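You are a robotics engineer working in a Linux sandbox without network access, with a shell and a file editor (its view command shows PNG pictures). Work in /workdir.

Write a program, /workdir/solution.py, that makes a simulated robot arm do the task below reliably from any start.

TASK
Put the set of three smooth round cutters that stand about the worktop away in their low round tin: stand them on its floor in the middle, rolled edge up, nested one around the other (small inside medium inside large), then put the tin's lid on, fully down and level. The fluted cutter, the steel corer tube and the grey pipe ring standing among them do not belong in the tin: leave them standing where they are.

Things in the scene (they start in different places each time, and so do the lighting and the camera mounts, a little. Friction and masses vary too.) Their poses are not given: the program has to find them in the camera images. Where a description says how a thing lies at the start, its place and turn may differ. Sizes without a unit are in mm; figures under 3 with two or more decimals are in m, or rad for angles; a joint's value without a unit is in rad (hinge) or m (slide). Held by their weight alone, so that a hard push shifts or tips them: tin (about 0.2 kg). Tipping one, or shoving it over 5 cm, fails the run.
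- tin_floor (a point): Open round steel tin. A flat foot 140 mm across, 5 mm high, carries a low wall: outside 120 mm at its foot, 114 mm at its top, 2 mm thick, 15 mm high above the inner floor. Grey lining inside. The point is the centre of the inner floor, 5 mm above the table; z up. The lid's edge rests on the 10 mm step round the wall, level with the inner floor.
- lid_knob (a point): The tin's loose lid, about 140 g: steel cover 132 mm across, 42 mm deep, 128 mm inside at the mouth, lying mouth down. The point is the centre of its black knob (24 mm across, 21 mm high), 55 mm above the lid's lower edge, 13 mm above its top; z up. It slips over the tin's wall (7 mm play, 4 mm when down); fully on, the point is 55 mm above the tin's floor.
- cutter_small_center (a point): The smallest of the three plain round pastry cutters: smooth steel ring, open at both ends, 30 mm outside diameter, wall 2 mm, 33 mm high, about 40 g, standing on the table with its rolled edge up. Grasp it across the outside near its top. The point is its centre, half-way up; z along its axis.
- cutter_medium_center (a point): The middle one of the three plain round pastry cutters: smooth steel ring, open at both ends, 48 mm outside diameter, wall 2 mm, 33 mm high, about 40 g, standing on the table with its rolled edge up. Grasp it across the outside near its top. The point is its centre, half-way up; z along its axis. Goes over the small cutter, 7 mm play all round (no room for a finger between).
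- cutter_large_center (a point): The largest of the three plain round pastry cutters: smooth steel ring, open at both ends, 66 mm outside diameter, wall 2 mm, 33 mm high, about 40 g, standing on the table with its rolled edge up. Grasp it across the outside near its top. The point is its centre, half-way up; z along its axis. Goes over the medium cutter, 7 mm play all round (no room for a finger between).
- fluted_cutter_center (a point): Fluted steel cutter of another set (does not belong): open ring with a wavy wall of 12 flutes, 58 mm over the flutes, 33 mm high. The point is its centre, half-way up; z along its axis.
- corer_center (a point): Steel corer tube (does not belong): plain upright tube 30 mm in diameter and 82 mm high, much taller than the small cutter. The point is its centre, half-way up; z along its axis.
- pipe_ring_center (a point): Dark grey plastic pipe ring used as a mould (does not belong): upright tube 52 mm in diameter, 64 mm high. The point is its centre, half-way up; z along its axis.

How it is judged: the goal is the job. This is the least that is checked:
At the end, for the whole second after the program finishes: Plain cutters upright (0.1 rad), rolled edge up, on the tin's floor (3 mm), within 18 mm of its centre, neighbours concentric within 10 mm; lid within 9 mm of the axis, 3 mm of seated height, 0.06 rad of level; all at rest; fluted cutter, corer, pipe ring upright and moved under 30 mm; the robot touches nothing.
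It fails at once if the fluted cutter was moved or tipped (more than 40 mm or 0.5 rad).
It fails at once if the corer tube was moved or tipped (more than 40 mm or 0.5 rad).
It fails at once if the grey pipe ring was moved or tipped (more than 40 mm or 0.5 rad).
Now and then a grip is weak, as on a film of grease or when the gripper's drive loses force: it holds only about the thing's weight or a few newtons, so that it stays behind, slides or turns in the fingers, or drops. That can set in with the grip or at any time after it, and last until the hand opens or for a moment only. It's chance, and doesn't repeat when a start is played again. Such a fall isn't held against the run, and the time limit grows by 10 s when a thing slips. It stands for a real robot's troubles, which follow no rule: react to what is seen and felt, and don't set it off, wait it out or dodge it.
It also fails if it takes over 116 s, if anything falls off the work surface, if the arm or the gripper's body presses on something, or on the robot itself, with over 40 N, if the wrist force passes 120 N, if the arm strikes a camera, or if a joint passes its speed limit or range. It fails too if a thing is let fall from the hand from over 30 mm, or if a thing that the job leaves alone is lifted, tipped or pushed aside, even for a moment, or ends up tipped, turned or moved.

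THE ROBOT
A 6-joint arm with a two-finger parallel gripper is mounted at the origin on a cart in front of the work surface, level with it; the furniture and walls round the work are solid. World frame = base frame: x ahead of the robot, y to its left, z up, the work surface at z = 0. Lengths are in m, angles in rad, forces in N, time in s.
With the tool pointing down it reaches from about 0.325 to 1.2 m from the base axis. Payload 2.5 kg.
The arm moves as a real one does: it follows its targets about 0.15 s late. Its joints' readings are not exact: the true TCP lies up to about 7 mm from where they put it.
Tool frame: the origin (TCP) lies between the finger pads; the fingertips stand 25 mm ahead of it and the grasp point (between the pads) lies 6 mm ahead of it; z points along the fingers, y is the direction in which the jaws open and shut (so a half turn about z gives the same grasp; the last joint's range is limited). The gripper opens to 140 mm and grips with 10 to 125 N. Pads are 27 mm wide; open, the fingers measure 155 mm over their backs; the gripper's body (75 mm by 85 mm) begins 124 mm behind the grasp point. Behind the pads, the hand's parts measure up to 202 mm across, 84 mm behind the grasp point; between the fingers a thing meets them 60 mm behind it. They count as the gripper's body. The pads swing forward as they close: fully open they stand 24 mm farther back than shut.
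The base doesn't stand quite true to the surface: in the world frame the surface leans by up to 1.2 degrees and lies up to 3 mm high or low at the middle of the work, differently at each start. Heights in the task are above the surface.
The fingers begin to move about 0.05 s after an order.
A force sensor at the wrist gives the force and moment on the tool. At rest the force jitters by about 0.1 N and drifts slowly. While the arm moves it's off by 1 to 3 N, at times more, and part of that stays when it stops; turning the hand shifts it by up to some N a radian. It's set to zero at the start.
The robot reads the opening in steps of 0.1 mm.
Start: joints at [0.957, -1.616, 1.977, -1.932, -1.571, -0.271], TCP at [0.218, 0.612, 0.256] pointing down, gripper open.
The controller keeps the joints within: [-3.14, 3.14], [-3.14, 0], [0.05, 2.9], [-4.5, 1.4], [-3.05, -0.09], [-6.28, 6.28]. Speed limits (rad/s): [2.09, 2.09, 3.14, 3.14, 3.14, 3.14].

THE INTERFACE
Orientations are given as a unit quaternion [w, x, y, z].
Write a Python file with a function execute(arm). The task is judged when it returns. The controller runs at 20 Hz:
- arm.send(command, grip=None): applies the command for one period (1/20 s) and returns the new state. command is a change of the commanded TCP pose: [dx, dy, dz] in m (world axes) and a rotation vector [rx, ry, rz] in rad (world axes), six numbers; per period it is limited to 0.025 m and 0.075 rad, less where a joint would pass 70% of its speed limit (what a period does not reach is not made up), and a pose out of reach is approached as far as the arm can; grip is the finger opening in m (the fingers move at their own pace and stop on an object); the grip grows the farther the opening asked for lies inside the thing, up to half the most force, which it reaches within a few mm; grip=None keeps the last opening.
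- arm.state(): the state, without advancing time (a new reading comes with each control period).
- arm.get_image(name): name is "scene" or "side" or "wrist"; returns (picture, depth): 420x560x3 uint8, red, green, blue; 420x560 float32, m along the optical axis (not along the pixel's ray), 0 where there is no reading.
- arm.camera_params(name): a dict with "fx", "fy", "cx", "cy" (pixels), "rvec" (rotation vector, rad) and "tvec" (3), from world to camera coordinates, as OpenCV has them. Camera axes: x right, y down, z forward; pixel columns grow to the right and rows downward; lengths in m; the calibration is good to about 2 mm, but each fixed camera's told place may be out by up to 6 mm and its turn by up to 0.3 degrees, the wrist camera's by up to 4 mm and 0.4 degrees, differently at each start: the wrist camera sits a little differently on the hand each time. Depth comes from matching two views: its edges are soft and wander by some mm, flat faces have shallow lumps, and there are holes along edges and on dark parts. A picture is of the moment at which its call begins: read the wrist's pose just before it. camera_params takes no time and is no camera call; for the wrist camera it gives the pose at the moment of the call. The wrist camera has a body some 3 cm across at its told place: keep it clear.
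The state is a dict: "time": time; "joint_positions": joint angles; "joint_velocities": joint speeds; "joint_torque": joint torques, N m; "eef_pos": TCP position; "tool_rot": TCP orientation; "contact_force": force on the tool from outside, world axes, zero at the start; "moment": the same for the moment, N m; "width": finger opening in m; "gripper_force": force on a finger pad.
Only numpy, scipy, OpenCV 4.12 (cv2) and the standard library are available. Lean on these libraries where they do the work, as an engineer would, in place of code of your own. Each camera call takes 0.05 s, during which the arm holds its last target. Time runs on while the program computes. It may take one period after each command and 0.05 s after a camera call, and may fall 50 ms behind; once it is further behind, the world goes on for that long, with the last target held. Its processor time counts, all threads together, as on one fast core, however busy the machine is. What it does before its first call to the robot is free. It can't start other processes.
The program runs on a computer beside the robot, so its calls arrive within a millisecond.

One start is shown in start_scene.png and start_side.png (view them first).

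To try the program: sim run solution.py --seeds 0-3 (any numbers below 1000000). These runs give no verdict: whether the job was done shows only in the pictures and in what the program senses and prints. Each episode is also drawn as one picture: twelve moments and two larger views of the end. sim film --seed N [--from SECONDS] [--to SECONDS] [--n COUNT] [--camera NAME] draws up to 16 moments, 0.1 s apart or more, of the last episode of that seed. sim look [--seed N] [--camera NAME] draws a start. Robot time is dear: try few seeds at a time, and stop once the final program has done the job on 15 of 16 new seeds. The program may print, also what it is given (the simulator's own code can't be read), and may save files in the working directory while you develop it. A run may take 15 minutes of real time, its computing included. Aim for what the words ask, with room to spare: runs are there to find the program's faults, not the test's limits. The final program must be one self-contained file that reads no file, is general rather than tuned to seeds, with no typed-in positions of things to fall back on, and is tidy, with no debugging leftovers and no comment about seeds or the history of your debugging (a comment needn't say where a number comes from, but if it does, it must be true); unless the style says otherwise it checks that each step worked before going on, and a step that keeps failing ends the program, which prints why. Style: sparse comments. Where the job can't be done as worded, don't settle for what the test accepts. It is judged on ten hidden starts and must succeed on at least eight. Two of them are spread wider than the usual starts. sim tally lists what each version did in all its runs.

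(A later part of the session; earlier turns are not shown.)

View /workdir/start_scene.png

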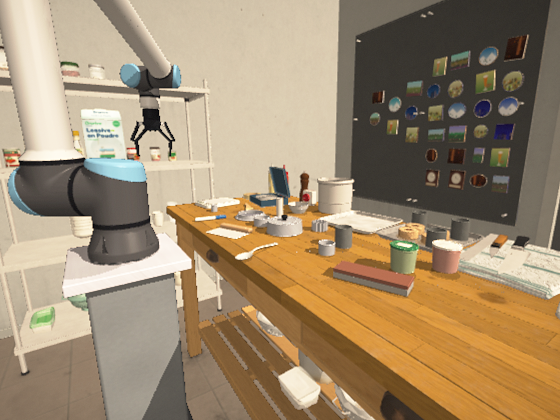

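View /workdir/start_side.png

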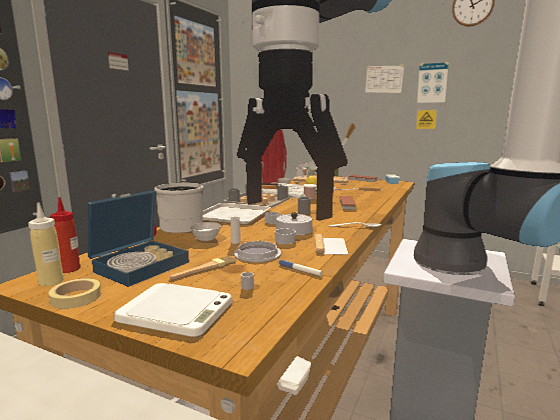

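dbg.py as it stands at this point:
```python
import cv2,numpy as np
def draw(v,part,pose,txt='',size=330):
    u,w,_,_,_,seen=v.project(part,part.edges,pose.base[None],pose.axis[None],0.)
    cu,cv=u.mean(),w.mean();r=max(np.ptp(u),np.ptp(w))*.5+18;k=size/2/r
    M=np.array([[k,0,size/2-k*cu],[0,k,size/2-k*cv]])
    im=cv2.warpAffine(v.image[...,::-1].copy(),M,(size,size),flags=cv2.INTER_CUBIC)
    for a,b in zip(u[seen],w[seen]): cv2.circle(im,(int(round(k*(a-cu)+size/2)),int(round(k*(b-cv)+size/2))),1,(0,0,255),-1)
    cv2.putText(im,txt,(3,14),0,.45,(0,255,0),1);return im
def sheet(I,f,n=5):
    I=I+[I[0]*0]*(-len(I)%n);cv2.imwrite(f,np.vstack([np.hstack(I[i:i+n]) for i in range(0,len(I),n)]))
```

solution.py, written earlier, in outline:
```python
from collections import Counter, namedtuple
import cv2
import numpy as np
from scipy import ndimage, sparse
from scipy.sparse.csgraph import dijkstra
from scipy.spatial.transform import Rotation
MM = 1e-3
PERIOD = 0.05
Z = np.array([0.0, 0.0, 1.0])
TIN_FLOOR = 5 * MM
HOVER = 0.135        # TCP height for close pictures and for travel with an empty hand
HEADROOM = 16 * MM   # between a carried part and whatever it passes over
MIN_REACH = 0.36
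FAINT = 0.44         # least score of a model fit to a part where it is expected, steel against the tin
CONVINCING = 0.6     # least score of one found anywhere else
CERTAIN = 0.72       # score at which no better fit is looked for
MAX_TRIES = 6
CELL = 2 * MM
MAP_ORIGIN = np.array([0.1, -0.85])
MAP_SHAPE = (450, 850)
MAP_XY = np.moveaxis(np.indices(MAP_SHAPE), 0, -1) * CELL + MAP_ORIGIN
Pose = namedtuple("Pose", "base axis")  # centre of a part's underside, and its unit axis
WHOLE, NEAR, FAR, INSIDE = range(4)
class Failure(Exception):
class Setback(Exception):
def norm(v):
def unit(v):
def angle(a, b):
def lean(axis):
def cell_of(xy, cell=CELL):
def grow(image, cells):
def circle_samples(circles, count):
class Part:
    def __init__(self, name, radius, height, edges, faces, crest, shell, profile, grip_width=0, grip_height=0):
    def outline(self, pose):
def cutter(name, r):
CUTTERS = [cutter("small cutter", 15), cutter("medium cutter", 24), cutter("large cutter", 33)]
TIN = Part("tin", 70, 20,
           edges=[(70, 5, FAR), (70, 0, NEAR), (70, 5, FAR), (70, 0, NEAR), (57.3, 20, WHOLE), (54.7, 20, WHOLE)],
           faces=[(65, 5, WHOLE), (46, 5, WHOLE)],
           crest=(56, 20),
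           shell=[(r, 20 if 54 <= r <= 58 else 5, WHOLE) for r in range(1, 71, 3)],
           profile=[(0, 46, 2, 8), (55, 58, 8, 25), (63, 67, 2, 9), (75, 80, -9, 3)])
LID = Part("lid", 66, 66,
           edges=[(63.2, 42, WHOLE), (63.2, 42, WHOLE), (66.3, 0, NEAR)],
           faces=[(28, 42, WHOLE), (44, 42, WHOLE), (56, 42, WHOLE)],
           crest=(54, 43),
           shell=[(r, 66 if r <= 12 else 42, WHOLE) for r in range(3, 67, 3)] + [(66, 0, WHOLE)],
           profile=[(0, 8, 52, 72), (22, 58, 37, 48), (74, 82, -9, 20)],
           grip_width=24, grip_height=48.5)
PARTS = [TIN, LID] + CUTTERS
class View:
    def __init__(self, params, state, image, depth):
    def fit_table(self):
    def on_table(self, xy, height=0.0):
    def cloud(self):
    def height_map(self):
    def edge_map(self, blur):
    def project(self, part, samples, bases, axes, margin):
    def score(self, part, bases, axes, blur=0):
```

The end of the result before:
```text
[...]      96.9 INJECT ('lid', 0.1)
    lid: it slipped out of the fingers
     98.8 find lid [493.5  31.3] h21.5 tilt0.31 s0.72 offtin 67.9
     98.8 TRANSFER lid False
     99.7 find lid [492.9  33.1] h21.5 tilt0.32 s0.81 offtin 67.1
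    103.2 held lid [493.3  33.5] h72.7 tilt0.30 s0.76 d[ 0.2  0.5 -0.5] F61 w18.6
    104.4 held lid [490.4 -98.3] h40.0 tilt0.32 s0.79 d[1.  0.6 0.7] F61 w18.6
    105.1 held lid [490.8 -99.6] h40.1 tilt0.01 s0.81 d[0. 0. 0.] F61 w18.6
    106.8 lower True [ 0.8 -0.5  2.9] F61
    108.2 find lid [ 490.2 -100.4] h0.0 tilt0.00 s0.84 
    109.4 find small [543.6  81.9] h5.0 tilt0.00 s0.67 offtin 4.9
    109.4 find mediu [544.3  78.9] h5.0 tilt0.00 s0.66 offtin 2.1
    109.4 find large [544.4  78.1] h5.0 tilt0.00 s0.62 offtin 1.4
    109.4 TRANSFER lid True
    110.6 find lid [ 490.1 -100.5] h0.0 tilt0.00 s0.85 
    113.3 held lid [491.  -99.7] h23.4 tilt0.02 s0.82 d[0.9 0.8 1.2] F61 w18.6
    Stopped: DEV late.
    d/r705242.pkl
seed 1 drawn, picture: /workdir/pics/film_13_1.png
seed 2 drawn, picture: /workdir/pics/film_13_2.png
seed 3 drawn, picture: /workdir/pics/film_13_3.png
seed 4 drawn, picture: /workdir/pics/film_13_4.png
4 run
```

```bash
cd /workdir; wc -l solution.py; ls -la d; sim tally | tail -2; cat > t4.py <<'E'
import pickle,sys;from solution import *;from dbg import *
L=pickle.load(open('d/r659662.pkl','rb'));rng=np.random.default_rng(0);M=CUTTERS[1]
F=cutter('f',24);r=24
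F.edges=circle_samples([(r,33,WHOLE),(r-2,33,WHOLE),(r+.5,1,NEAR),(r-2.5,1,INSIDE)],36)
I=[]
for n,p,q,t in L['fits']:
    if p!=M.name: continue
    v=View(*L['views'][n]);v.fit_table();q=Pose(*q);o=[]
    for m in (M,F): o.append(max(v.fit_free(m,q,.001,.03,rng)[1] for _ in range(3)))
    print(t,np.round(o,3),np.round(q.axis,2),round(unit(v.eye-q.base)@q.axis,2))
    u,w,*_=v.project(M,M.edges,q.base[None],q.axis[None],0.)
    I.append(cv2.resize(cv2.getRectSubPix(v.image[...,::-1].copy(),(120,120),(int(u.mean())+.5,int(w.mean())+.5)),(420,420),interpolation=cv2.INTER_CUBIC))
sheet(I[:12],'v.png',4)
E
python3 t4.py
```

View /workdir/v.png

```text
856 solution.py
total 287444
drwxr-xr-x 2 agent agent     4096 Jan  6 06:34 .
drwxr-xr-x 4 agent agent     4096 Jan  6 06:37 ..
-rw-r--r-- 1 agent agent  4940205 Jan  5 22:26 p0.pkl
-rw-r--r-- 1 agent agent 18119188 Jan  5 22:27 p1_1.pkl
-rw-r--r-- 1 agent agent 26355017 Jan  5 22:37 p2.pkl
-rw-r--r-- 1 agent agent 67108864 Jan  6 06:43 r564825.pkl
-rw-r--r-- 1 agent agent 57824031 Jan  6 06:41 r659662.pkl
-rw-r--r-- 1 agent agent 67108864 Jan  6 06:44 r705242.pkl
-rw-r--r-- 1 agent agent 52864979 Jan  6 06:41 r752733.pkl
version 6, devf.py: 4 runs, on seeds 1-4; peak wrist force 20 N, highest fall 24 mm, largest shift of a thing to be left alone 0 mm
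The program as it stands hasn't run.
find 25.5 0.82 [0.828 0.803] [ 0.   -0.01  1.  ] 0.97
held 28.3 0.80 [0.805 0.781] [ 0.01 -0.02  1.  ] 0.95
find 32.3 0.53 [0.529 0.508] [0.21 0.98 0.02] 0.26
find 34.6 0.56 [0.557 0.573] [-0.18 -0.94  0.28] 0.11
find 36.0 0.54 [0.543 0.546] [0.18 0.98 0.02] 0.34
find 37.6 0.56 [0.558 0.561] [0.17 0.99 0.02] 0.26
held 41.8 0.71 [0.709 0.714] [ 0.18  0.98 -0.01] 0.9
held 42.9 0.73 [0.741 0.759] [ 0.18  0.98 -0.01] 0.9
held 44.8 0.83 [0.839 0.824] [ 0.   -0.01  1.  ] 0.9
find 49.0 0.78 [0.789 0.774] [ 0.   -0.01  1.  ] 0.97
find 52.1 0.79 [0.8   0.791] [ 0.   -0.01  1.  ] 0.97
held 54.8 0.81 [0.81  0.796] [-0.01 -0.02  1.  ] 0.94
held 56.1 0.66 [0.674 0.648] [-0.01 -0.02  1.  ] 0.94
find 59.6 0.62 [0.626 0.612] [ 0.   -0.01  1.  ] 0.97
find 73.3 0.65 [0.659 0.64 ] [ 0.   -0.01  1.  ] 0.97
```

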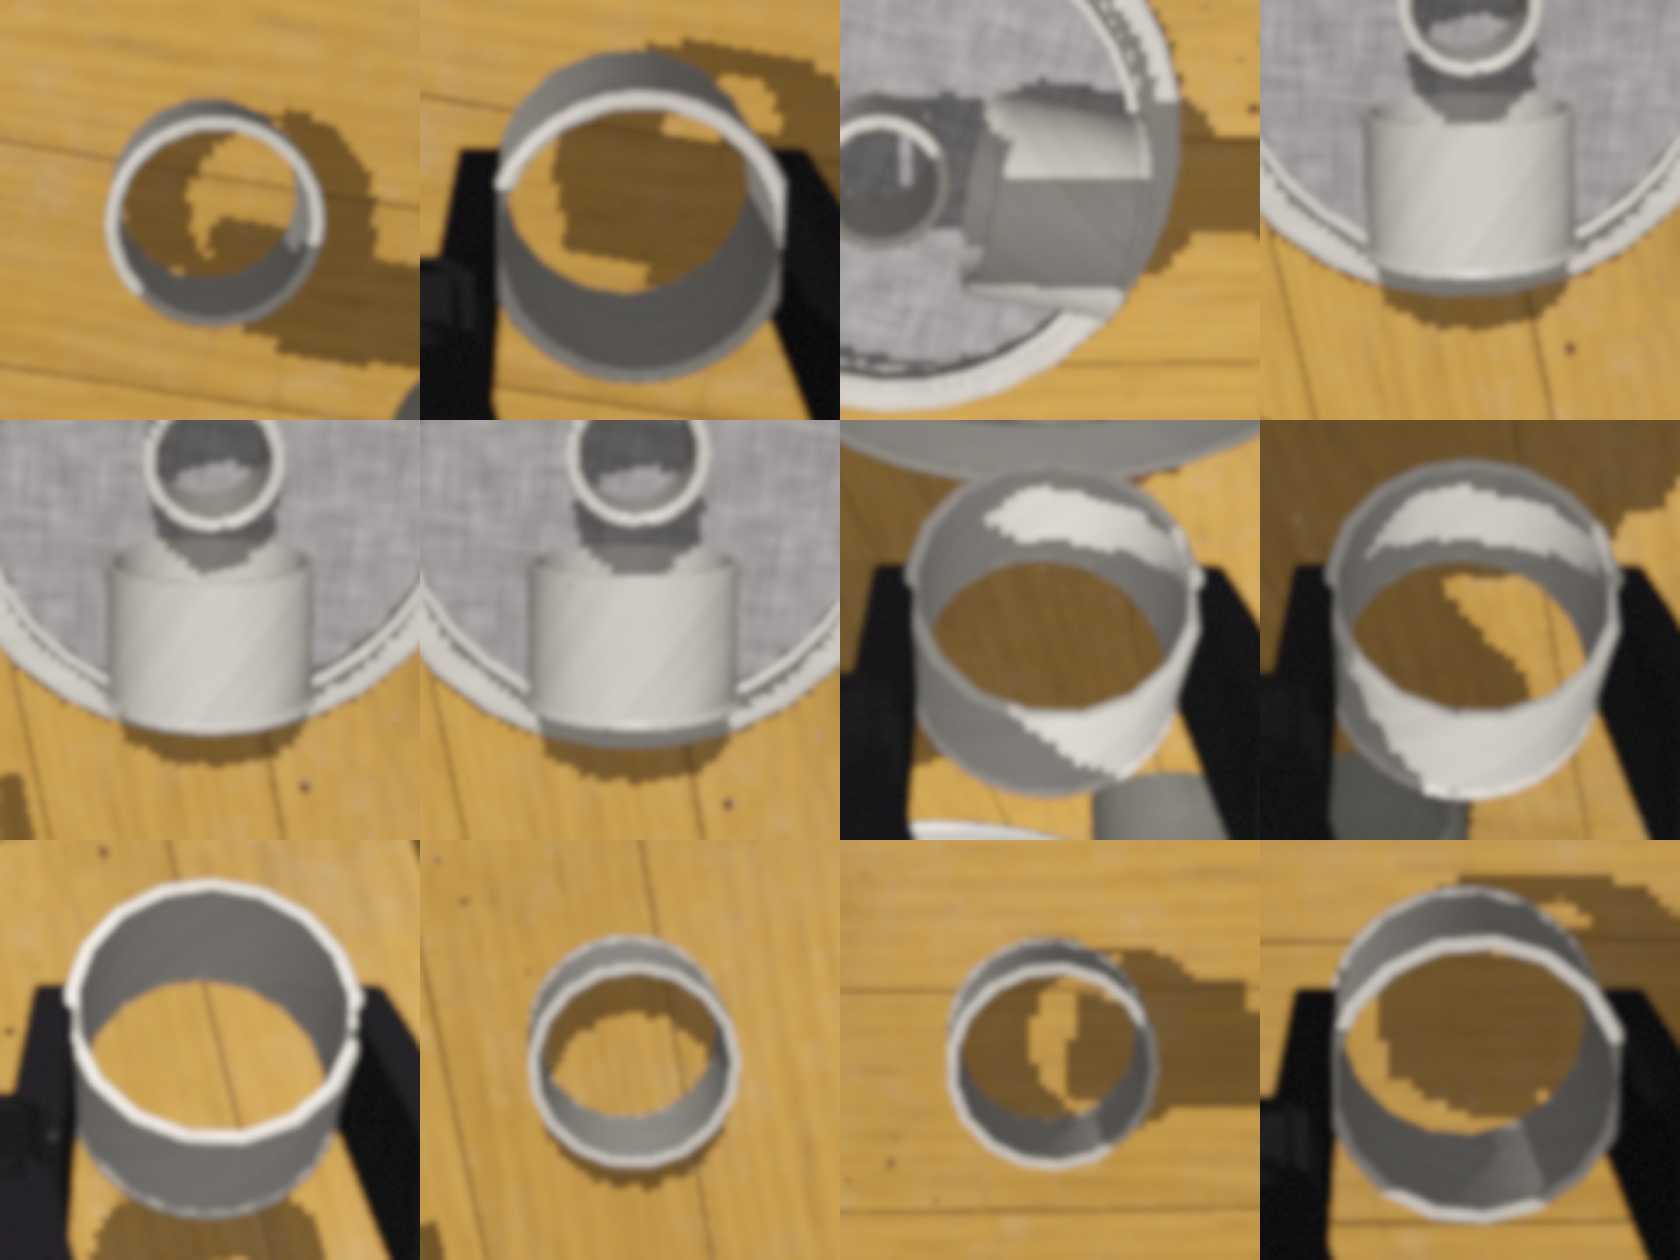

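```bash
cd /workdir; rm d/r564825.pkl d/r705242.pkl; cp d/r659662.pkl d/flip.pkl; cat > t5.py <<'E'
import pickle,sys;from solution import *
np.set_printoptions(precision=0,suppress=True,linewidth=220)
P={p.name:p for p in PARTS}
def ring(v,part,q,circles,img):
    s=np.vstack([circle_samples([c],96) for c in circles])
    u,w,_,_,_,seen=v.project(part,s,q.base[None],q.axis[None],0.15)
    return np.where(seen,cv2.remap(img,u,w,cv2.INTER_CUBIC),np.nan).reshape(len(circles),96)
import warnings;warnings.simplefilter('ignore')
for f in sys.argv[1:]:
  L=pickle.load(open(f,'rb'))
  for n,p,q,t in L['fits']:
    if p=='lid':continue
    M=P[p];r=M.radius*1e3
    v=View(*L['views'][n]);v.fit_table();q=Pose(*q)
    if q.axis[2]<.5:
        zs=np.arange(-1,6.1,.5)
        for e in (33-zs,zs):
            a=ring(v,M,q,[(r,z,NEAR) for z in e],v.shade);print(t,p[:5],'side',np.nanmedian(a-a[-3:].mean(0),1)*100)
    else:
        rs=np.arange(-4.5,2.6,.1);a=ring(v,M,q,[(r+d,32.5,WHOLE) for d in rs],np.exp(v.shade))
        a=a[:,~np.isnan(a).any(0)];g=ndimage.gaussian_filter1d(a,3,axis=0,order=1,mode='nearest')
        i=g[:35].argmax(0);o=35+g[35:].argmin(0);ok=(i>0)&(i<34)&(o>35)&(o<len(rs)-1)
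        print(t,p[:5],'width %.2f  in %.2f out %.2f n%d'%(np.mean(np.percentile((o-i)[ok],[30,40,50,60,70]))*.1,np.median(rs[i][ok]),np.median(rs[o][ok]),ok.sum()))
E
python3 t5.py d/flip.pkl d/r752733.pkl
```

```text
find 15.1 0.79 small width 3.15  in -2.30 out 0.90 n70
held 17.9 0.77 small width 3.26  in -2.40 out 0.75 n44
held 21.3 0.64 small width 3.45  in -2.30 out 0.80 n37
find 24.2 0.65 small width 3.08  in -2.20 out 1.00 n61
find 25.5 0.82 mediu width 3.04  in -2.30 out 0.75 n82
held 28.3 0.80 mediu width 3.58  in -2.20 out 1.00 n51
find 31.5 0.67 small width 3.00  in -2.30 out 0.60 n78
find 32.3 0.53 mediu side [-3. -4. -5. -2. -1. -1. -0. -0. -0. -0. -0. -0. -0.  0.  0.]
find 32.3 0.53 mediu side [-7. -6. -5. -4. -1. -1. -0.  0. -0. -0. -0. -0.  0.  0.  0.]
find 34.6 0.56 mediu side [-46. -44. -41. -36. -26. -16.  -7.  -0.   2.   1.   1.   0.   0.  -0.  -0.]
find 34.6 0.56 mediu side [-2. -1. -1. -0.  0.  0.  0.  0.  0. -0. -0.  0. -0.  0. -0.]
find 36.0 0.54 mediu side [-5. -5. -3. -2. -1.  0.  0. -0.  0. -0. -0. -0. -0. -0.  0.]
find 36.0 0.54 mediu side [-47. -34. -20.  -8.  -1.   2.   3.   2.   1.   0.  -0.  -0.  -0.  -0.   0.]
find 37.6 0.56 mediu side [-9. -8. -6. -3. -1. -0. -0. -0. -0. -0. -0. -0. -0. -0.  0.]
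find 37.6 0.56 mediu side [-29. -19.  -8.  -2.   2.   3.   2.   1.   0.  -0.  -0.  -0.   0.   0.  -0.]
held 41.8 0.71 mediu side [ 8.  8.  8.  8.  6.  4.  3.  2.  1.  1.  1.  0.  0. -0. -0.]
held 41.8 0.71 mediu side [13. 13. 12. 12. 11. 10.  9.  8.  7.  5.  4.  2.  1. -0. -1.]
held 42.9 0.73 mediu side [-1. -1.  0.  1.  1.  1.  1.  0.  0.  0.  0.  0.  0.  0. -0.]
held 42.9 0.73 mediu side [-12.  -9.  -5.  -2.   0.   2.   3.   3.   4.   3.   2.   2.   1.  -0.  -1.]
held 44.8 0.83 mediu width 2.46  in -2.50 out -0.00 n69
find 49.0 0.78 mediu width 2.74  in -2.70 out 0.20 n96
find 50.9 0.66 small width 3.02  in -2.30 out 0.60 n78
find 52.1 0.79 mediu width 2.76  in -2.65 out 0.15 n94
held 54.8 0.81 mediu width 2.52  in -2.40 out 0.40 n57
held 56.1 0.66 mediu width 2.68  in -2.40 out 0.60 n53
find 59.6 0.70 small width 3.00  in -2.40 out 0.70 n96
find 59.6 0.62 mediu width 2.72  in -2.60 out 0.10 n92
find 62.4 0.80 large width 3.18  in -2.40 out 0.80 n96
held 65.3 0.81 large width 2.60  in -2.30 out 0.60 n61
held 70.0 0.72 large width 2.82  in -2.60 out 0.40 n64
find 73.3 0.68 small width 2.95  in -2.40 out 0.70 n96
find 73.3 0.65 mediu width 2.81  in -2.60 out 0.20 n96
find 73.3 0.67 large width 2.90  in -2.50 out 0.50 n96
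find 15.9 0.81 small width 2.83  in -2.30 out 0.50 n96
held 18.7 0.72 small width 2.62  in -2.30 out 0.40 n57
find 21.9 0.63 small width 2.72  in -2.30 out 0.40 n96
find 24.4 0.81 mediu width 2.90  in -2.50 out 0.50 n96
held 27.3 0.74 mediu width 2.64  in -2.40 out 0.20 n81
held 31.2 0.59 mediu width 2.74  in -2.40 out 0.50 n58
find 34.8 0.67 small width 2.92  in -2.30 out 0.60 n96
find 34.8 0.66 mediu width 2.89  in -2.55 out 0.50 n96
find 36.2 0.79 large width 2.82  in -2.30 out 0.55 n88
held 39.1 0.76 large width 2.78  in -2.30 out 0.60 n63
find 42.5 0.64 small width 2.80  in -2.20 out 0.60 n96
find 42.5 0.56 mediu width 2.74  in -2.20 out 0.80 n96
find 42.5 0.55 large width 2.70  in -2.30 out 0.50 n96
find 43.1 0.53 large width 2.63  in -2.20 out 0.40 n95
held 46.3 0.62 large width 2.59  in -2.40 out 0.30 n64
held 47.4 0.76 large width 2.80  in -2.40 out 0.40 n70
find 50.7 0.77 large width 2.88  in -2.35 out 0.50 n96
find 51.7 0.64 small width 2.77  in -2.25 out 0.80 n96
find 51.7 0.58 mediu width 2.80  in -2.30 out 0.50 n96
find 52.8 0.77 large width 2.90  in -2.30 out 0.50 n95
held 55.5 0.77 large width 2.68  in -2.20 out 0.60 n71
held 56.7 0.64 large width 2.93  in -2.20 out 0.70 n69
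find 60.4 0.63 small width 2.70  in -2.30 out 0.60 n96
find 60.4 0.60 mediu width 2.82  in -2.20 out 0.60 n96
find 60.4 0.65 large width 2.78  in -2.40 out 0.50 n96
```

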